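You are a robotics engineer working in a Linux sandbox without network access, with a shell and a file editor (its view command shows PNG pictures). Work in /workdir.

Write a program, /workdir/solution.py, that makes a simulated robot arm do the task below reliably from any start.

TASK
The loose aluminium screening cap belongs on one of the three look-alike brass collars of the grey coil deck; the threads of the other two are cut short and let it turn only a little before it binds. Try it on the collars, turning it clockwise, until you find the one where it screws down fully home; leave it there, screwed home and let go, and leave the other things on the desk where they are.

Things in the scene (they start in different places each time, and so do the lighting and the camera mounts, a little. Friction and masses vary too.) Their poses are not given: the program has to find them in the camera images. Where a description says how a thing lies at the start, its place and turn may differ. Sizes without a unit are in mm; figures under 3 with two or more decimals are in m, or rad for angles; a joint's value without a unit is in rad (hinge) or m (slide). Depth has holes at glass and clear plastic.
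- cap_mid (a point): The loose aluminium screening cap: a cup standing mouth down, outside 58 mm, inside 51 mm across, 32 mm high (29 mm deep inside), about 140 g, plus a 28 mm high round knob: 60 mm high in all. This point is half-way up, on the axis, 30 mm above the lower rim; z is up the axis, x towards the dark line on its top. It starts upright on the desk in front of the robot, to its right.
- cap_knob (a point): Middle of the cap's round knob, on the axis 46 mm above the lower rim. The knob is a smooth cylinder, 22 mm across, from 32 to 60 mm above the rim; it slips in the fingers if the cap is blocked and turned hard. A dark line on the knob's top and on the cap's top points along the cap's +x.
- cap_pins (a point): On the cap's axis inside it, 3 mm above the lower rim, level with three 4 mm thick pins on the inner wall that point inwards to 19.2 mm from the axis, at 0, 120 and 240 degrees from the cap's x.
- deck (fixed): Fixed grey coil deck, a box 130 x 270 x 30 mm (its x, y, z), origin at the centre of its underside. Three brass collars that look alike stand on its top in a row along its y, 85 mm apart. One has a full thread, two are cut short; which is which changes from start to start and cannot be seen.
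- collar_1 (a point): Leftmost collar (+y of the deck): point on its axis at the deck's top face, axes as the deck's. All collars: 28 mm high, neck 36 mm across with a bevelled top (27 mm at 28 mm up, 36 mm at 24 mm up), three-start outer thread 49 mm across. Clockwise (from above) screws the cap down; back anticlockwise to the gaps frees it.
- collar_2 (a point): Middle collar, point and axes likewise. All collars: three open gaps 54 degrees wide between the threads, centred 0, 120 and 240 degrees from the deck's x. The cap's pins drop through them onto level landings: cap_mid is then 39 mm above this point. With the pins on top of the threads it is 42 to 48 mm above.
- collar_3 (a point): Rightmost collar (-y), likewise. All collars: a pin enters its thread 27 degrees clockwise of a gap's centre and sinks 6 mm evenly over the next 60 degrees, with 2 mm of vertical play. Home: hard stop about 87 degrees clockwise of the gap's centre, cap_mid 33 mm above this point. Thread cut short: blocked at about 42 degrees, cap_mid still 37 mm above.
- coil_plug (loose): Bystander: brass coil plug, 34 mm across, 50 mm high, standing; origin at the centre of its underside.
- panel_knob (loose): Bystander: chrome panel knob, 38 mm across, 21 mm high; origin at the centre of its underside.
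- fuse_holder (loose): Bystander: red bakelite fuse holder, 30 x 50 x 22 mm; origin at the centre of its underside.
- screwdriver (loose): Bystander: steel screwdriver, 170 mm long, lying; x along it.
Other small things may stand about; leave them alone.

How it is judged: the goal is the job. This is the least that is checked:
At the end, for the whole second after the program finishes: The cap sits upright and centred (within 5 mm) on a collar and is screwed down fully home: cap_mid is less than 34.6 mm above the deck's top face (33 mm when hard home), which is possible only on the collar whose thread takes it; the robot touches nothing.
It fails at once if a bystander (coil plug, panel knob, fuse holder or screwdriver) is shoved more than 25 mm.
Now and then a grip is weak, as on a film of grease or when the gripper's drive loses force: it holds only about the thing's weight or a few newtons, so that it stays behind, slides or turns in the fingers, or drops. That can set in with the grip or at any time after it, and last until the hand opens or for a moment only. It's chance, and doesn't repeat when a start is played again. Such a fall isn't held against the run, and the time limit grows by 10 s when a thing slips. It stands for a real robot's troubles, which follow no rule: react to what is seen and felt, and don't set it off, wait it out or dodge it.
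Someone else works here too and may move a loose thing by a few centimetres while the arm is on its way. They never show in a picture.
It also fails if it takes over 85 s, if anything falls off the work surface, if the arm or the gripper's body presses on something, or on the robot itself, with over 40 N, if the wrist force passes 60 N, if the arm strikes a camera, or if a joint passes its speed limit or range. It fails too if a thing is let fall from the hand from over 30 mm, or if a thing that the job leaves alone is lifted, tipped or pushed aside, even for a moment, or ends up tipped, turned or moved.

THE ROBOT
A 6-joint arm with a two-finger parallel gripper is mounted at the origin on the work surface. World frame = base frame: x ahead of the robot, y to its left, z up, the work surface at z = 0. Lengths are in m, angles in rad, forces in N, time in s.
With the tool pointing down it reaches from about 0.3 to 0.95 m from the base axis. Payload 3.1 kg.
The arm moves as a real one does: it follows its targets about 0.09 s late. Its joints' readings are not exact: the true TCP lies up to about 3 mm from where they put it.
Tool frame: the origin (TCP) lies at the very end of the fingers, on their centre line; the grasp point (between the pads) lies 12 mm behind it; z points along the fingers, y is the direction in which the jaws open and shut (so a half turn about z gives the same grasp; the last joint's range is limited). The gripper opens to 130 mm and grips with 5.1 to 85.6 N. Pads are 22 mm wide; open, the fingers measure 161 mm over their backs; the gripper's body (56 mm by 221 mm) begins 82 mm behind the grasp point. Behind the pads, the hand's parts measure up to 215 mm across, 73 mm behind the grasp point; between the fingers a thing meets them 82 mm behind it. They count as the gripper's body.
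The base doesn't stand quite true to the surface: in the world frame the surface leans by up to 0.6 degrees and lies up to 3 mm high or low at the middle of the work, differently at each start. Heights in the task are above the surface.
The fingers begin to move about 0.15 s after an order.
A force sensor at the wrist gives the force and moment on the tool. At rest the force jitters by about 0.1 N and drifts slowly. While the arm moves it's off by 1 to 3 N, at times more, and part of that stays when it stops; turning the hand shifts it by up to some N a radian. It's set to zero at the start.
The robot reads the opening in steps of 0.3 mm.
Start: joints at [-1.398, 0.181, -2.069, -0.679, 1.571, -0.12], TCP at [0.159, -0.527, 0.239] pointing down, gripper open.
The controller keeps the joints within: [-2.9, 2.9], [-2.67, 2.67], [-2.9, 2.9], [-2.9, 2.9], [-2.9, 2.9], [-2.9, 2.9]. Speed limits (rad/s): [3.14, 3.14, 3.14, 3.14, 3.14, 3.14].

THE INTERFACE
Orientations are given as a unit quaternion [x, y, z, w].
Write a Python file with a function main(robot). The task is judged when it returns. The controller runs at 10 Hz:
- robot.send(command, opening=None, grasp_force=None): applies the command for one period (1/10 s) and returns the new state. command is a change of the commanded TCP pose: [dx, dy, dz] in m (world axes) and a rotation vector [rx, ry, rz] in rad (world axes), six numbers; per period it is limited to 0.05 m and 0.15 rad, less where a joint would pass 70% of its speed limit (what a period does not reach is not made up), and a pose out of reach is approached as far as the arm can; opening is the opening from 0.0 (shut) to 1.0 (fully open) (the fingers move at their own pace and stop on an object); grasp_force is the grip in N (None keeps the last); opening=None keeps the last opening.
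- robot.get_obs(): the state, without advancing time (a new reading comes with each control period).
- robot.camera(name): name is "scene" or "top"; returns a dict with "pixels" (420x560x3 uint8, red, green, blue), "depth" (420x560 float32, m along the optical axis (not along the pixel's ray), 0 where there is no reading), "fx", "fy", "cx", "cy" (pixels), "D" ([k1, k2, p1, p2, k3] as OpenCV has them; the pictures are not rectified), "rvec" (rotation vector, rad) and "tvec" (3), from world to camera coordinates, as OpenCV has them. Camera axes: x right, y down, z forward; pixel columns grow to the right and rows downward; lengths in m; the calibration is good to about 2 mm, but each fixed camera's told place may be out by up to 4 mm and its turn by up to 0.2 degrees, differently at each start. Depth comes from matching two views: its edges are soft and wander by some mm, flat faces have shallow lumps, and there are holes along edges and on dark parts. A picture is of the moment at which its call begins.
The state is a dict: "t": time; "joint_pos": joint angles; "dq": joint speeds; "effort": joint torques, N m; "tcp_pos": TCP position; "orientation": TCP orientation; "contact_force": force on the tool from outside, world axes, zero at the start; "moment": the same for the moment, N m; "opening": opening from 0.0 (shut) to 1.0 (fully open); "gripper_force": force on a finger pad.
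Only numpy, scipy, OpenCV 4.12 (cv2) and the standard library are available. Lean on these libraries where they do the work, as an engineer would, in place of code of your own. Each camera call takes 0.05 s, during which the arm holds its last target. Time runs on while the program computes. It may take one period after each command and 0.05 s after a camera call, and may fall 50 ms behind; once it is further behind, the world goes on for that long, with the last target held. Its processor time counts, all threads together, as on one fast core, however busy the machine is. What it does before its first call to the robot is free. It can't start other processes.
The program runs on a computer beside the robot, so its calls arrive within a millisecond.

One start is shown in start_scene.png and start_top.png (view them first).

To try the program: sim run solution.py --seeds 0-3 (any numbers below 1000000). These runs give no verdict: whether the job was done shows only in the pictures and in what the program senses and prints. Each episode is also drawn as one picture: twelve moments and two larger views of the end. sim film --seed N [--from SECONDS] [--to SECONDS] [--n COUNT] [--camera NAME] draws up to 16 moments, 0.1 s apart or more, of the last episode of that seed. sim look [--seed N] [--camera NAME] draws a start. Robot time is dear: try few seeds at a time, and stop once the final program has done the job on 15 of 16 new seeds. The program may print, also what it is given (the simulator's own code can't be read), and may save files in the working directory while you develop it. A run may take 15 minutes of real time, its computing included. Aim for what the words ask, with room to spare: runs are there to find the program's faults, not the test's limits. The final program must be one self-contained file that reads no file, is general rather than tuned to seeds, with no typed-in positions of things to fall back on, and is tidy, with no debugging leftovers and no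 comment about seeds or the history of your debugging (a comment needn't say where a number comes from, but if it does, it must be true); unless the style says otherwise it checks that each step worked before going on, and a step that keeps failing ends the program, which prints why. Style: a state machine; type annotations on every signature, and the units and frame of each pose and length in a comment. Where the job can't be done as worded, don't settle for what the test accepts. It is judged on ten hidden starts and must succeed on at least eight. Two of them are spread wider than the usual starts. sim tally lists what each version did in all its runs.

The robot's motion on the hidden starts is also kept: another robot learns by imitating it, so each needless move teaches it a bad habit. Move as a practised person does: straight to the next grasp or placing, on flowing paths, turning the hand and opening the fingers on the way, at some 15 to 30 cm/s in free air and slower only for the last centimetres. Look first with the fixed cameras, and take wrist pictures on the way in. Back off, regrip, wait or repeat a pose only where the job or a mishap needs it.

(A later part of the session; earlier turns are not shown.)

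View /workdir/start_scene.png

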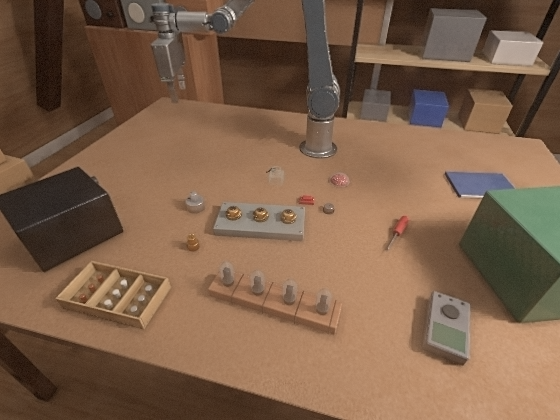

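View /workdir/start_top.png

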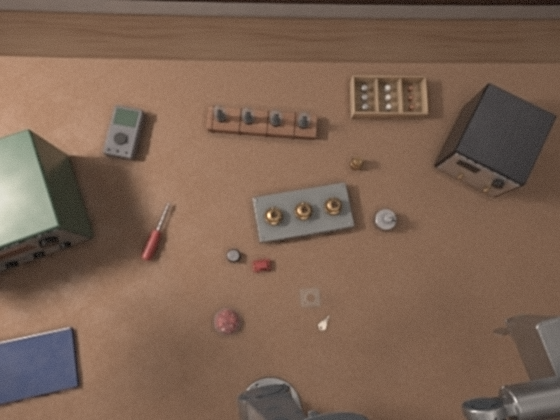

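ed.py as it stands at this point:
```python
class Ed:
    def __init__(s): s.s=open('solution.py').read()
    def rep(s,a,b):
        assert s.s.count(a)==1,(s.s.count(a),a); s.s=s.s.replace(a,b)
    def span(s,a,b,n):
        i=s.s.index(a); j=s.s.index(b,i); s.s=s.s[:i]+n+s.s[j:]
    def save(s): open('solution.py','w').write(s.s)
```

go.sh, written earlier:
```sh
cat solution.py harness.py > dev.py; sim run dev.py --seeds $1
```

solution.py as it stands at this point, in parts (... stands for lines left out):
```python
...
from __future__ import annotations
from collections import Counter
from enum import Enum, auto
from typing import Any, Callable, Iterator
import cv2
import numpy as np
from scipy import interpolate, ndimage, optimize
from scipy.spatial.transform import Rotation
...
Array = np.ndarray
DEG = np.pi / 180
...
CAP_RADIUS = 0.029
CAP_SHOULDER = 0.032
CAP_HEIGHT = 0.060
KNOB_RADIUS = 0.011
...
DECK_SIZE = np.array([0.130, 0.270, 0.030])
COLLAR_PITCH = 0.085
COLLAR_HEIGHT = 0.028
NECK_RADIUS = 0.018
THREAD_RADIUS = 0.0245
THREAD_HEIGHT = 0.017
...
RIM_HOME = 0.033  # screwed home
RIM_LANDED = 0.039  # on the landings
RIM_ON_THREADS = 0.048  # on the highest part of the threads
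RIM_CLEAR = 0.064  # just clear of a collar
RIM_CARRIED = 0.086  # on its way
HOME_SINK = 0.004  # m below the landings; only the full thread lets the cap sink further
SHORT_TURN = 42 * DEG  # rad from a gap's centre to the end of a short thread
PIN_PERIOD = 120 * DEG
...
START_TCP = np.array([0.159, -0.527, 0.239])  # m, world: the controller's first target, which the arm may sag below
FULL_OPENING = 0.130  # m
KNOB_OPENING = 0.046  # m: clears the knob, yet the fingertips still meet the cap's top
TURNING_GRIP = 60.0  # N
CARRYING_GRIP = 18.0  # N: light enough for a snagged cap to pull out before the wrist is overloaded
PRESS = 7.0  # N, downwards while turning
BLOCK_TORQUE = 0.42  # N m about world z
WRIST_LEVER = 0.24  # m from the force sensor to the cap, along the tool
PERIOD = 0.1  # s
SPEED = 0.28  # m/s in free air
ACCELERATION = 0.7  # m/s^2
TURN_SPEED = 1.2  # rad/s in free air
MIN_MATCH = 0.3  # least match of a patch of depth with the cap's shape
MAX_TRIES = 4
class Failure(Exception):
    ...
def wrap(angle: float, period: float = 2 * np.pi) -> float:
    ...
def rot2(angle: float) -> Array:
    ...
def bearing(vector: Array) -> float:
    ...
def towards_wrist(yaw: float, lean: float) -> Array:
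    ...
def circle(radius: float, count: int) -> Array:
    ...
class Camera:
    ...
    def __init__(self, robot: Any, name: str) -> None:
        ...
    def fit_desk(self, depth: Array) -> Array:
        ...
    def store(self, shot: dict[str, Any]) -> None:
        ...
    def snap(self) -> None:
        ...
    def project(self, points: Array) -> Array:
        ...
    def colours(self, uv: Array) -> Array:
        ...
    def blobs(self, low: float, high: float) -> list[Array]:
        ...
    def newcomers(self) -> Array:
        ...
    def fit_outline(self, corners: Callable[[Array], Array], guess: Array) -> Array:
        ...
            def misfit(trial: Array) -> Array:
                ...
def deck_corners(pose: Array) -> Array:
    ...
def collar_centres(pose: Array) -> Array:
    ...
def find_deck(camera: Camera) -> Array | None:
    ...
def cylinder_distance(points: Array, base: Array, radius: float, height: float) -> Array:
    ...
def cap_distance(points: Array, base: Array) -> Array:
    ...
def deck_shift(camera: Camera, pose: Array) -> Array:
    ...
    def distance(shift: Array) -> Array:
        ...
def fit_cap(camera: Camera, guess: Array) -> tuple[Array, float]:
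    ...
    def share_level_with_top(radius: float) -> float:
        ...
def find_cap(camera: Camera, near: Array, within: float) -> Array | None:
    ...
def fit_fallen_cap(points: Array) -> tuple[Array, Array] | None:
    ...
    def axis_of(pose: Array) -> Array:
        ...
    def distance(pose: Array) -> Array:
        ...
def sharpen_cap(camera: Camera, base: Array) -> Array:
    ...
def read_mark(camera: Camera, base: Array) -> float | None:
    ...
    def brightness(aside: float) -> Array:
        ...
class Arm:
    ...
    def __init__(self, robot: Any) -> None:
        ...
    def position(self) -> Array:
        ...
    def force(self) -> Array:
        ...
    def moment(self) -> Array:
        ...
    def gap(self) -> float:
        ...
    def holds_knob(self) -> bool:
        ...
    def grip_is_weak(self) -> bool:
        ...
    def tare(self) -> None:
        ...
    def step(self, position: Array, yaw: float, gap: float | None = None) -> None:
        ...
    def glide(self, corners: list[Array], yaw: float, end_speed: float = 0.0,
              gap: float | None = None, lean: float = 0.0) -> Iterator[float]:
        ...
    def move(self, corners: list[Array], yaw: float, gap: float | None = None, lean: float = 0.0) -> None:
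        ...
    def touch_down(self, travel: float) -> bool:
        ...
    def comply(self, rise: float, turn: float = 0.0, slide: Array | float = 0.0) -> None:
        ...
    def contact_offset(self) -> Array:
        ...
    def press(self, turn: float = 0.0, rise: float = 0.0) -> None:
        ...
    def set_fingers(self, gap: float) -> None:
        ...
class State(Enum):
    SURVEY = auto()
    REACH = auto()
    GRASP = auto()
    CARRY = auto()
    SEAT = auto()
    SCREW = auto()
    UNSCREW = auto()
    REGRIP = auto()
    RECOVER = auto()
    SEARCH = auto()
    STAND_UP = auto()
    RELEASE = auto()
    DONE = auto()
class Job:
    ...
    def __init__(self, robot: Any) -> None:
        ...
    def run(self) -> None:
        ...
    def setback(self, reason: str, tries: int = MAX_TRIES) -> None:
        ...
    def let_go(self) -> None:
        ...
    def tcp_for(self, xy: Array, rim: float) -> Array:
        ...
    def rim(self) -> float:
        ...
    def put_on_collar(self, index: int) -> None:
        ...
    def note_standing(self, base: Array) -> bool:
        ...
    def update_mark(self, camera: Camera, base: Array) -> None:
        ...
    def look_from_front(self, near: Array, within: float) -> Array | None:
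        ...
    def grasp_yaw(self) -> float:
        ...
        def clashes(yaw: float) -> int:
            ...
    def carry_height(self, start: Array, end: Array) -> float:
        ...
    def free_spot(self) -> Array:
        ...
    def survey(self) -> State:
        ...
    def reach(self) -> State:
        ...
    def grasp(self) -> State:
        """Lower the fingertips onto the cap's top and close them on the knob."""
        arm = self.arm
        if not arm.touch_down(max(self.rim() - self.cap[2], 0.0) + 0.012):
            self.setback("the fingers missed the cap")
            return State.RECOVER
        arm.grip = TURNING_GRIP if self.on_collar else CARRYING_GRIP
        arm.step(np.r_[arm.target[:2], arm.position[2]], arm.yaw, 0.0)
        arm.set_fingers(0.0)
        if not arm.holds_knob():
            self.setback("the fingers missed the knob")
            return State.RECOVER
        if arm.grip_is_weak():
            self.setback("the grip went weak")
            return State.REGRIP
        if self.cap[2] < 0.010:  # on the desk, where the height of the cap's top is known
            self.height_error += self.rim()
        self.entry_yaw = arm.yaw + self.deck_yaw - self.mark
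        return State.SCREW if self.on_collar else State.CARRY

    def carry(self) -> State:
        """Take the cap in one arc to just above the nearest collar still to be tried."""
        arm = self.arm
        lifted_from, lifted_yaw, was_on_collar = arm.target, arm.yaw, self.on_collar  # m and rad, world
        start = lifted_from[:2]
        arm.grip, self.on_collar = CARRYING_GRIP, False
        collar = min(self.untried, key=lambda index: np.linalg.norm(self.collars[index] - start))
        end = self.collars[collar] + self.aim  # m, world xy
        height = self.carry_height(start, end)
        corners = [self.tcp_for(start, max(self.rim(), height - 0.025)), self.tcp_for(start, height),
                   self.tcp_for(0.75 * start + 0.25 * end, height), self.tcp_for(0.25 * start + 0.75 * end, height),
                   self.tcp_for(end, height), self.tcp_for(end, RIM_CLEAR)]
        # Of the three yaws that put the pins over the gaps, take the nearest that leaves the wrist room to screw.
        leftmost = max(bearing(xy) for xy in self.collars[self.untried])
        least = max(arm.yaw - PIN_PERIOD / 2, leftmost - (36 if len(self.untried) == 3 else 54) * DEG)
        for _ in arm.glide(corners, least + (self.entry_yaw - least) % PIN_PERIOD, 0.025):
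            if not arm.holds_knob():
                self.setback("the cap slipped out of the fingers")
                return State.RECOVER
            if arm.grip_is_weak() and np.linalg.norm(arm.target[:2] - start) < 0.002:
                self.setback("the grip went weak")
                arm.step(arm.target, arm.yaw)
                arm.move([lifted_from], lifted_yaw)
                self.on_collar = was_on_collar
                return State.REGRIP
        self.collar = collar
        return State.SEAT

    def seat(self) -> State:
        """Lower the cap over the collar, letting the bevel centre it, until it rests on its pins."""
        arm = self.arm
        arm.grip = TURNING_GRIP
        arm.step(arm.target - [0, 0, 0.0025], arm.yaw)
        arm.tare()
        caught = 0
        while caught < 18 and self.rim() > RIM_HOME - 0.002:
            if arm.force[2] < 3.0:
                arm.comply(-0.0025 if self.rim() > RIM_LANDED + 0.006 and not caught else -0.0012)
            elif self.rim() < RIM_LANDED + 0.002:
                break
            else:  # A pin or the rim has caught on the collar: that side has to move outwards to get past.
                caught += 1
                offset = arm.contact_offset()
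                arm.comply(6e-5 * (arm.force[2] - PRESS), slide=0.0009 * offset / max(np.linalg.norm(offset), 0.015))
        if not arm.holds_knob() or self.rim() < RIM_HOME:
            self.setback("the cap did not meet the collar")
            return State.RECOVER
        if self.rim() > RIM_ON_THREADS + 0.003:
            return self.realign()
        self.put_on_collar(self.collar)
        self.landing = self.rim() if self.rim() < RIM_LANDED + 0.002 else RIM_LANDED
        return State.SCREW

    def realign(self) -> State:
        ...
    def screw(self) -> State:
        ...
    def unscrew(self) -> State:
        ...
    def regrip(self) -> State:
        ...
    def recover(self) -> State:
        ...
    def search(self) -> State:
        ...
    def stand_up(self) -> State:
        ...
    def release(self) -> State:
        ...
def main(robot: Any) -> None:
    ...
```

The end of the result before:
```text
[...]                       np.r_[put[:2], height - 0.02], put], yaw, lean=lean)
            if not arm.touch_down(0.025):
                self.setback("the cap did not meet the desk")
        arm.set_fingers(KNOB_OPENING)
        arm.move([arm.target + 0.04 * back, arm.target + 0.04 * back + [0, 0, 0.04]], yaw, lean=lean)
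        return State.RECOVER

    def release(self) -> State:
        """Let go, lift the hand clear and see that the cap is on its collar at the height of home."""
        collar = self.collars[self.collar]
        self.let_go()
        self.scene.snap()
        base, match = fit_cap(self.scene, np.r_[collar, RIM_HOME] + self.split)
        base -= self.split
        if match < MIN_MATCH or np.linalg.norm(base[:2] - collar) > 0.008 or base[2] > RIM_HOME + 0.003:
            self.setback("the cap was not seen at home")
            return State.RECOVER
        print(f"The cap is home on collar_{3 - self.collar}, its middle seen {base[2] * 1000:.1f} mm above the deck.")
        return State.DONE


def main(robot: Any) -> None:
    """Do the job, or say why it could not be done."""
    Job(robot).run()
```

```bash
cd /workdir; python - <<'E'
from ed import Ed
e=Ed()
e.span('''                self.setback("the grip went weak")
                arm.step(arm.target, arm.yaw)''',"    def seat(",'''                self.on_collar = was_on_collar
                return self.put_back(lifted_from, lifted_yaw)
        self.collar = collar
        return State.SEAT

    def put_back(self, position: Array, yaw: float) -> State:
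        """Lower a weakly held cap to the TCP position (m, world) and yaw (rad) from which it was lifted."""
        self.setback("the grip went weak")
        arm = self.arm
        arm.step(arm.target, arm.yaw)
        for _ in arm.glide([position], yaw):
            if not arm.holds_knob():
                return State.RECOVER
            if arm.force[2] > 10.0:
                break
        return State.REGRIP

''')
e.rep("while caught < 18 and self.rim() > RIM_HOME - 0.002:","while caught < 18 and self.rim() > RIM_HOME - 0.002 and arm.holds_knob():")
e.save()
E
sim run solution.py --seeds 100-107 | grep -v -e drawn -e printed: | sed 's/(forces smoothed.*limit)//'
```

```text
seed 100: ran (16.62 s, 0.07 s of it while the program computed)
  peaks : {'wrist_N': 11.61, 'joint_speed': 0.4}
    The cap is home on collar_2, its middle seen 33.0 mm above the deck.
seed 101: ran (12.03 s, 0.08 s of it while the program computed)
  peaks : {'wrist_N': 11.32, 'joint_speed': 0.29}
    The cap is home on collar_3, its middle seen 32.8 mm above the deck.
seed 102: ran (16.07 s, 0.07 s of it while the program computed)
  peaks : {'wrist_N': 12.73, 'joint_speed': 0.39}; upsets: ['cap was moved 26 mm at 1.3 s']
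    1.8 s: the cap has been moved
    The cap is home on collar_2, its middle seen 32.7 mm above the deck.
seed 103: ran (20.47 s, 0.07 s of it while the program computed)
  peaks : {'wrist_N': 11.34, 'joint_speed': 0.39}; upsets: ['cap was moved 18 mm at 1.6 s']
    2.2 s: the cap has been moved
    The cap is home on collar_1, its middle seen 33.2 mm above the deck.
seed 104: ran (15.63 s, 0.08 s of it while the program computed)
  peaks : {'wrist_N': 14.33, 'joint_speed': 0.39}
    The cap is home on collar_2, its middle seen 32.9 mm above the deck.
seed 105: ran (12.07 s, 0.07 s of it while the program computed)
  peaks : {'wrist_N': 11.63, 'joint_speed': 0.3}; upsets: ['cap was moved 29 mm at 1.6 s']
    1.9 s: the cap has been moved
    The cap is home on collar_3, its middle seen 32.1 mm above the deck.
seed 106: ran (15.23 s, 0.08 s of it while the program computed)
  peaks : {'wrist_N': 13.43, 'joint_speed': 0.39}
    The cap is home on collar_2, its middle seen 33.5 mm above the deck.
seed 107: ran (22.52 s, 0.07 s of it while the program computed)
  peaks : {'wrist_N': 11.99, 'joint_speed': 0.39}
    3.5 s: the grip went weak
    The cap is home on collar_1, its middle seen 31.4 mm above the deck.
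8 run
```

```bash
cd /workdir; sim run solution.py --seeds 108-115 | grep -v -e printed: | sed 's/(forces smoothed.*limit)//'; python - <<'E'
import cv2,glob,numpy as np
ims=[cv2.imread(sorted(glob.glob(f'pics/film_*_{s}.png'))[-1])[810:1030,740:1040] for s in range(100,116)]
cv2.imwrite('a.png',cv2.resize(np.vstack([np.hstack(ims[i:i+4]) for i in range(0,16,4)]),None,fx=1.5,fy=1.5,interpolation=cv2.INTER_CUBIC))
E
```

View /workdir/a.png

```text
seed 108: ran (20.37 s, 0.07 s of it while the program computed)
  peaks : {'wrist_N': 21.17, 'joint_speed': 0.39}; upsets: ['cap was moved 27 mm at 1.3 s']
    1.8 s: the cap has been moved
    The cap is home on collar_1, its middle seen 32.9 mm above the deck.
seed 109: ran (20.93 s, 0.08 s of it while the program computed)
  peaks : {'wrist_N': 14.07, 'joint_speed': 0.4}
    The cap is home on collar_1, its middle seen 33.9 mm above the deck.
seed 110: ran (23.42 s, 0.07 s of it while the program computed)
  peaks : {'wrist_N': 16.32, 'joint_speed': 0.4}
    18.8 s: the pins were still in the thread
    The cap is home on collar_2, its middle seen 32.6 mm above the deck.
seed 111: ran (11.42 s, 0.07 s of it while the program computed)
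  peaks : {'wrist_N': 12.61, 'joint_speed': 0.32}
    The cap is home on collar_3, its middle seen 33.8 mm above the deck.
seed 112: ran (15.62 s, 0.07 s of it while the program computed)
  peaks : {'wrist_N': 13.9, 'joint_speed': 0.39}
    The cap is home on collar_2, its middle seen 32.2 mm above the deck.
seed 113: ran (12.82 s, 0.07 s of it while the program computed)
  peaks : {'wrist_N': 11.3, 'joint_speed': 0.29}
    3.8 s: the grip went weak
    The cap is home on collar_3, its middle seen 32.8 mm above the deck.
seed 114: ran (16.22 s, 0.07 s of it while the program computed)
  peaks : {'wrist_N': 12.69, 'joint_speed': 0.39}
    The cap is home on collar_2, its middle seen 32.3 mm above the deck.
seed 115: ran (15.67 s, 0.07 s of it while the program computed)
  peaks : {'wrist_N': 10.31, 'joint_speed': 0.3}
    5.4 s: the cap slipped out of the fingers
    The cap is home on collar_3, its middle seen 33.1 mm above the deck.
seed 108 drawn, picture: /workdir/pics/film_67_108.png
seed 109 drawn, picture: /workdir/pics/film_67_109.png
seed 110 drawn, picture: /workdir/pics/film_67_110.png
seed 111 drawn, picture: /workdir/pics/film_67_111.png
seed 112 drawn, picture: /workdir/pics/film_67_112.png
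seed 113 drawn, picture: /workdir/pics/film_67_113.png
seed 114 drawn, picture: /workdir/pics/film_67_114.png
seed 115 drawn, picture: /workdir/pics/film_67_115.png
8 run
```

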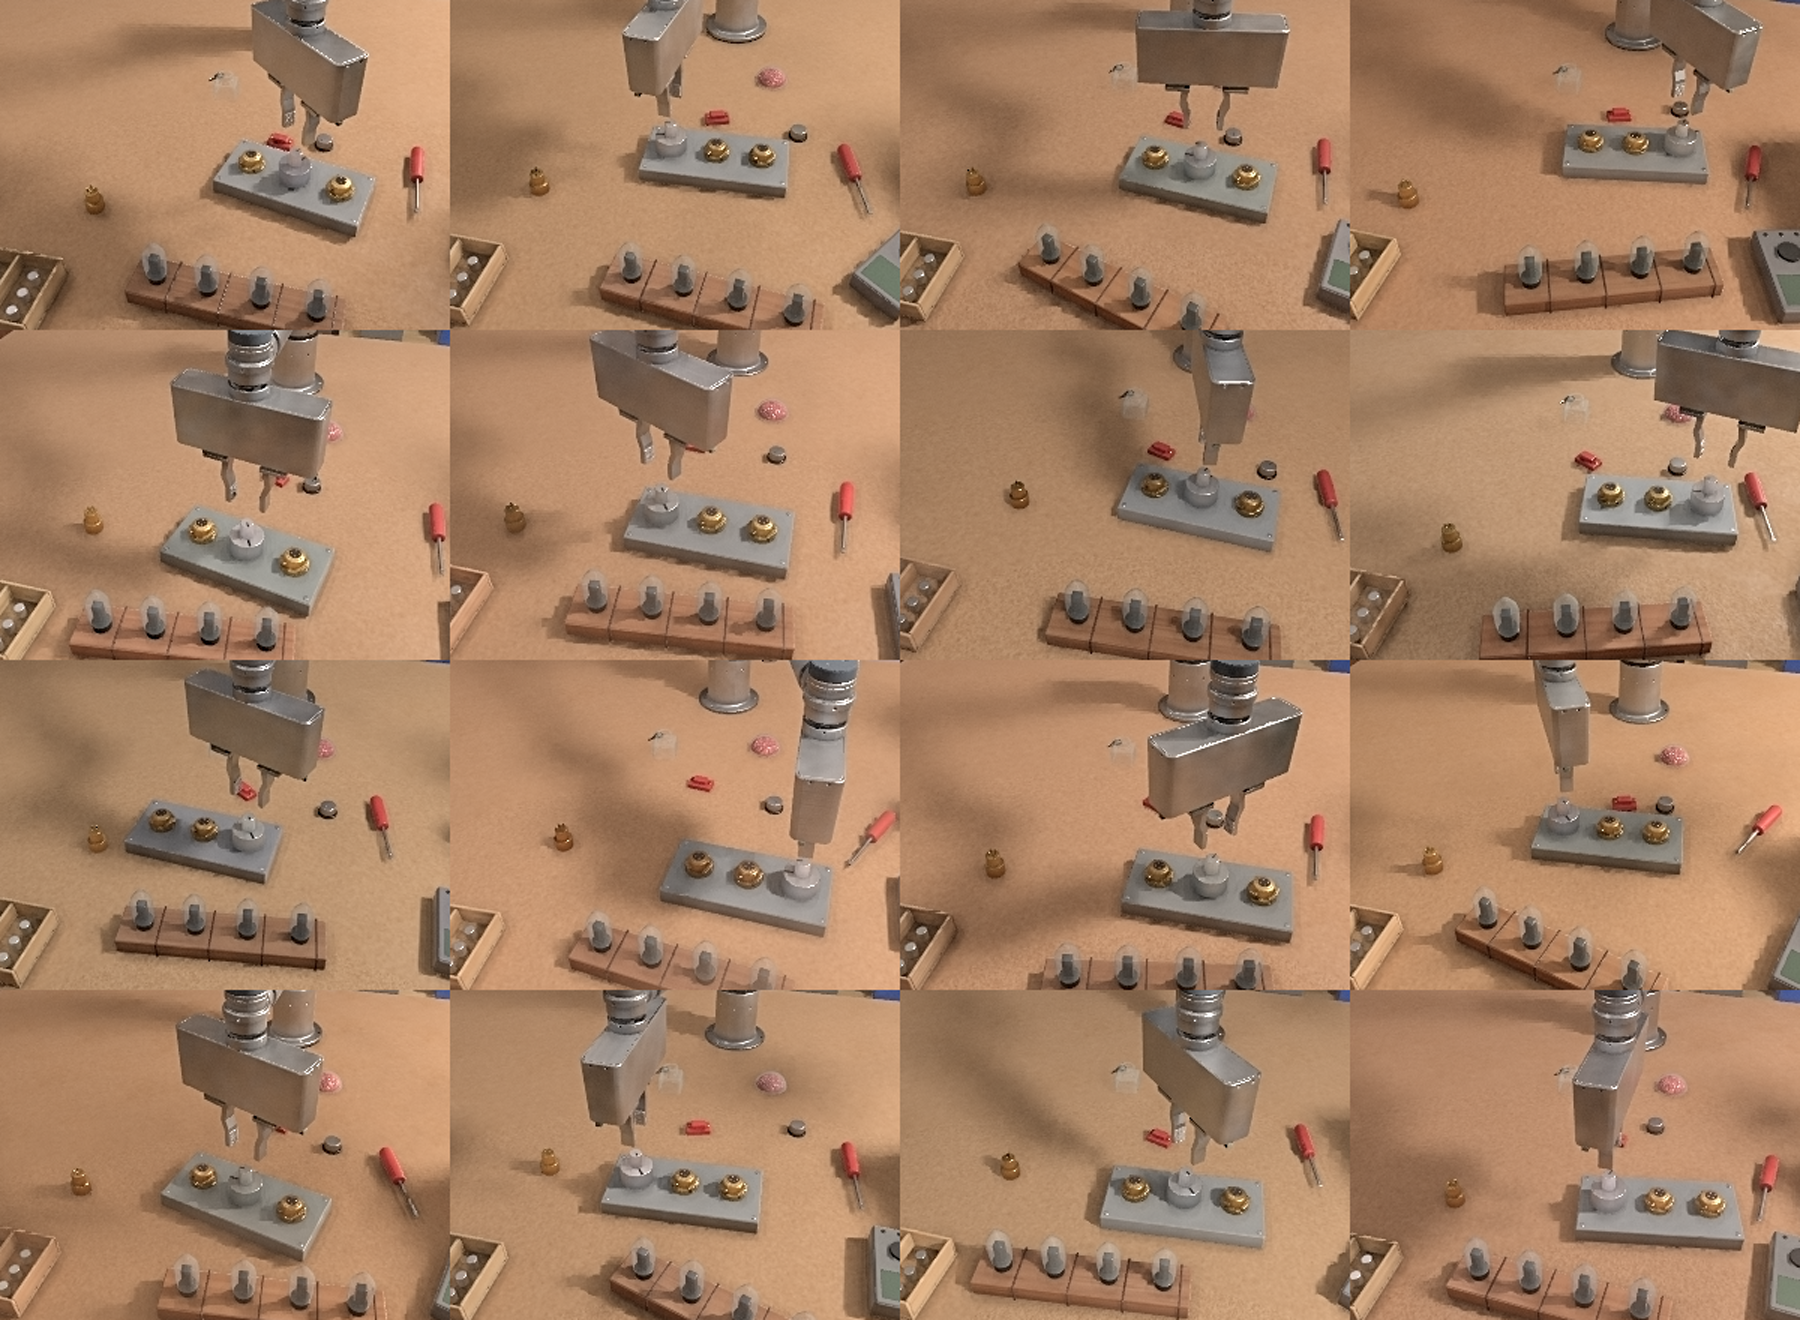

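```bash
cd /workdir; a=$(sim film --seed 110 --from 4 --to 21 --n 12 | sed 's/picture: //'); b=$(sim film --seed 115 --from 3.9 --to 6.7 --n 8| sed 's/picture: //'); cp $a a.png; cp $b b.png; sim tally | tail -25; sed -n 1,62p solution.py; grep -n -i -e seed -e "open(" -e pickle solution.py
```

View /workdir/a.png

View /workdir/b.png

```text
version 1, grab.py: 6 runs, on seeds 0-5; peak wrist force 0 N, highest fall 0 mm, largest shift of a thing to be left alone 0 mm
version 2, exp.py: 1 runs, on seeds 0; peak wrist force 17 N, highest fall 0 mm, largest shift of a thing to be left alone 0 mm
version 3, dev.py: 4 runs, on seeds 0-3; peak wrist force 32 N, highest fall 3 mm, largest shift of a thing to be left alone 0 mm
version 4, dev.py: 6 runs, on seeds 3-8; peak wrist force 18 N, highest fall 0 mm, largest shift of a thing to be left alone 0 mm
version 5, dev.py: 8 runs, on seeds 8-15; peak wrist force 16 N, highest fall 0 mm, largest shift of a thing to be left alone 0 mm
version 6, devf.py: 10 runs, on seeds 9-14; peak wrist force 41 N, highest fall 60 mm, largest shift of a thing to be left alone 0 mm
version 7, devf.py: 4 runs, on seeds 9-10,12,14; peak wrist force 56 N, highest fall 28 mm, largest shift of a thing to be left alone 0 mm
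version 8, devf.py: 4 runs, on seeds 9-10,12,14; peak wrist force 60 N, highest fall 24 mm, largest shift of a thing to be left alone 25 mm
version 9, devf.py: 4 runs, on seeds 9-10,13,15; peak wrist force 23 N, highest fall 23 mm, largest shift of a thing to be left alone 0 mm
version 10, devf.py: 4 runs, on seeds 9-10,12,14; peak wrist force 18 N, highest fall 0 mm, largest shift of a thing to be left alone 0 mm
version 11, solution.py as it stands: 16 runs, on seeds 100-115; peak wrist force 21 N, highest fall 42 mm, largest shift of a thing to be left alone 0 mm
"""Screw the screening cap onto whichever of the three collars takes it fully home.

The fixed cameras find the deck, the cap and the line that shows where its pins are. The hand takes the
knob with the fingertips resting on the cap's top, so the TCP's height tells how far down the cap is.
On each collar the cap is pressed on lightly and turned until it blocks; its height then tells a short
thread from the full one.

Units are m, rad, N and s. Positions are in the world frame unless they are said to be in the desk frame
(world x and y, height above the desk). Yaw is about world z, anticlockwise seen from above.
"""
from __future__ import annotations

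from collections import Counter
from enum import Enum, auto
from typing import Any, Callable, Iterator

import cv2
import numpy as np
from scipy import interpolate, ndimage, optimize
from scipy.spatial.transform import Rotation

cv2.setNumThreads(1)
Array = np.ndarray
DEG = np.pi / 180

# Cap: lengths in m, heights above its lower rim.
CAP_RADIUS = 0.029
CAP_SHOULDER = 0.032
CAP_HEIGHT = 0.060
KNOB_RADIUS = 0.011
# Deck: lengths in m, deck frame.
DECK_SIZE = np.array([0.130, 0.270, 0.030])
COLLAR_PITCH = 0.085
COLLAR_HEIGHT = 0.028
NECK_RADIUS = 0.018
THREAD_RADIUS = 0.0245
THREAD_HEIGHT = 0.017
# Height of the cap's rim above the desk (m) with the cap ...
RIM_HOME = 0.033  # screwed home
RIM_LANDED = 0.039  # on the landings
RIM_ON_THREADS = 0.048  # on the highest part of the threads
RIM_CLEAR = 0.064  # just clear of a collar
RIM_CARRIED = 0.086  # on its way
HOME_SINK = 0.004  # m below the landings; only the full thread lets the cap sink further
SHORT_TURN = 42 * DEG  # rad from a gap's centre to the end of a short thread
PIN_PERIOD = 120 * DEG
# Hand.
START_TCP = np.array([0.159, -0.527, 0.239])  # m, world: the controller's first target, which the arm may sag below
FULL_OPENING = 0.130  # m
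KNOB_OPENING = 0.046  # m: clears the knob, yet the fingertips still meet the cap's top
TURNING_GRIP = 60.0  # N
CARRYING_GRIP = 18.0  # N: light enough for a snagged cap to pull out before the wrist is overloaded
PRESS = 7.0  # N, downwards while turning
BLOCK_TORQUE = 0.42  # N m about world z
WRIST_LEVER = 0.24  # m from the force sensor to the cap, along the tool
PERIOD = 0.1  # s
SPEED = 0.28  # m/s in free air
ACCELERATION = 0.7  # m/s^2
TURN_SPEED = 1.2  # rad/s in free air
MIN_MATCH = 0.3  # least match of a patch of depth with the cap's shape
MAX_TRIES = 4
```

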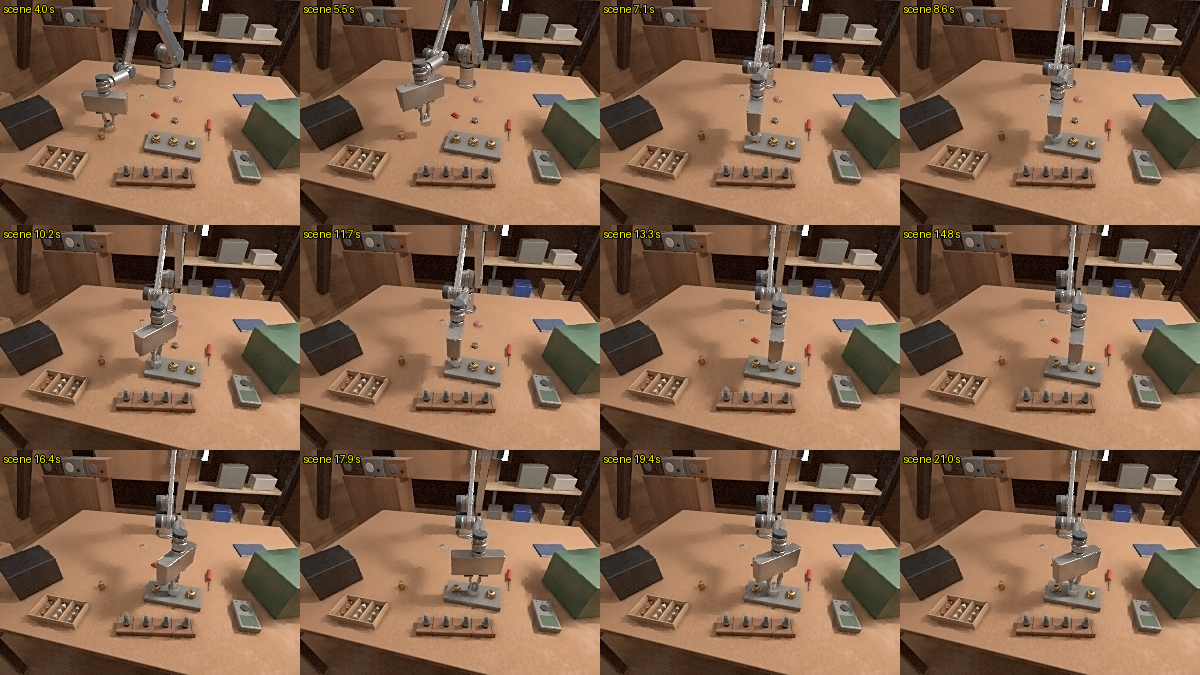

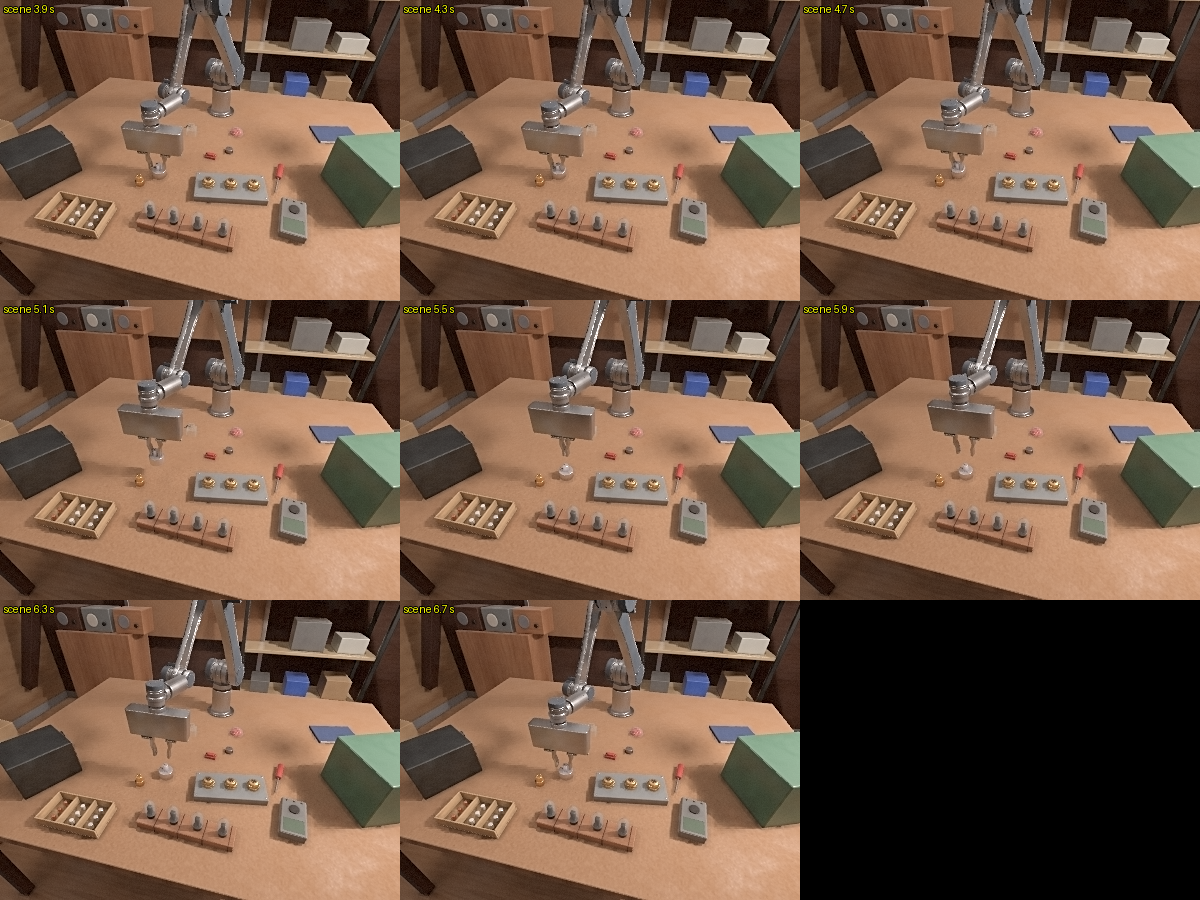

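```bash
cd /workdir; sh go.sh 110,115 | grep -v drawn
```

```text
seed 110: ran (16.52 s, 0.07 s of it while the program computed)
  peaks (forces smoothed over 0.04 s; joint_speed as a share of its limit): {'wrist_N': 10.65, 'joint_speed': 0.39}
  printed:
      0.1 survey   rim 207.0 yaw -73 (+0) gf 0 cap [ 609.4 -219.9    0.8] mark 150 split [3.5 0.3 0. ] deck [0.662 0.135] 0
      4.2 grasp    rim 0.0 yaw 5 (+0) gf 23 herr 1.9 gap 21.5 e [ 0.1 -2.1  0.1]
      7.6 seat     rim 39.6 yaw 95 (+0) gf 61 c0 off [ 1.9 -0. ] Fz -2..7
      8.7 screw    rim 37.6 yaw 49 (-46) gf 64 c0 off [1.4 0.6] Fz 3..10
      9.8 unscrew  rim 45.0 yaw 91 (+42) gf 61 c0 off [ 2.  -0.7] Fz -1..8
     12.2 seat     rim 39.1 yaw 91 (+0) gf 65 c1 off [ 2.2 -0.3] Fz 0..6
     14.2 screw    rim 33.3 yaw 0 (-91) gf 67 c1 off [0.5 2.4] Fz 1..10
    The cap is home on collar_2, its middle seen 32.2 mm above the deck.
     15.2 release  rim 99.0 yaw 0 (+0) gf 0 
    tag 33757
seed 115: ran (12.92 s, 0.07 s of it while the program computed)
  peaks (forces smoothed over 0.04 s; joint_speed as a share of its limit): {'wrist_N': 10.31, 'joint_speed': 0.28}
  printed:
      0.1 survey   rim 198.3 yaw -73 (+0) gf 0 cap [ 618.8 -160.3   -0.1] mark 255 split [ 1.3 -0.8  0. ] deck [0.636 0.136] 9
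      4.5 grasp    rim 0.0 yaw 1 (+0) gf 22 herr -0.5 gap 21.5 e [1.4 2.  0.1]
      8.7 seat     rim 39.6 yaw -4 (+0) gf 63 c0 off [1.1 6.2] Fz -2..11
     10.6 screw    rim 33.7 yaw -90 (-86) gf 63 c0 off [0.5 4.8] Fz 1..7
    The cap is home on collar_3, its middle seen 32.9 mm above the deck.
     11.6 release  rim 98.7 yaw -90 (+0) gf 0 
    tag 30487
2 run
```

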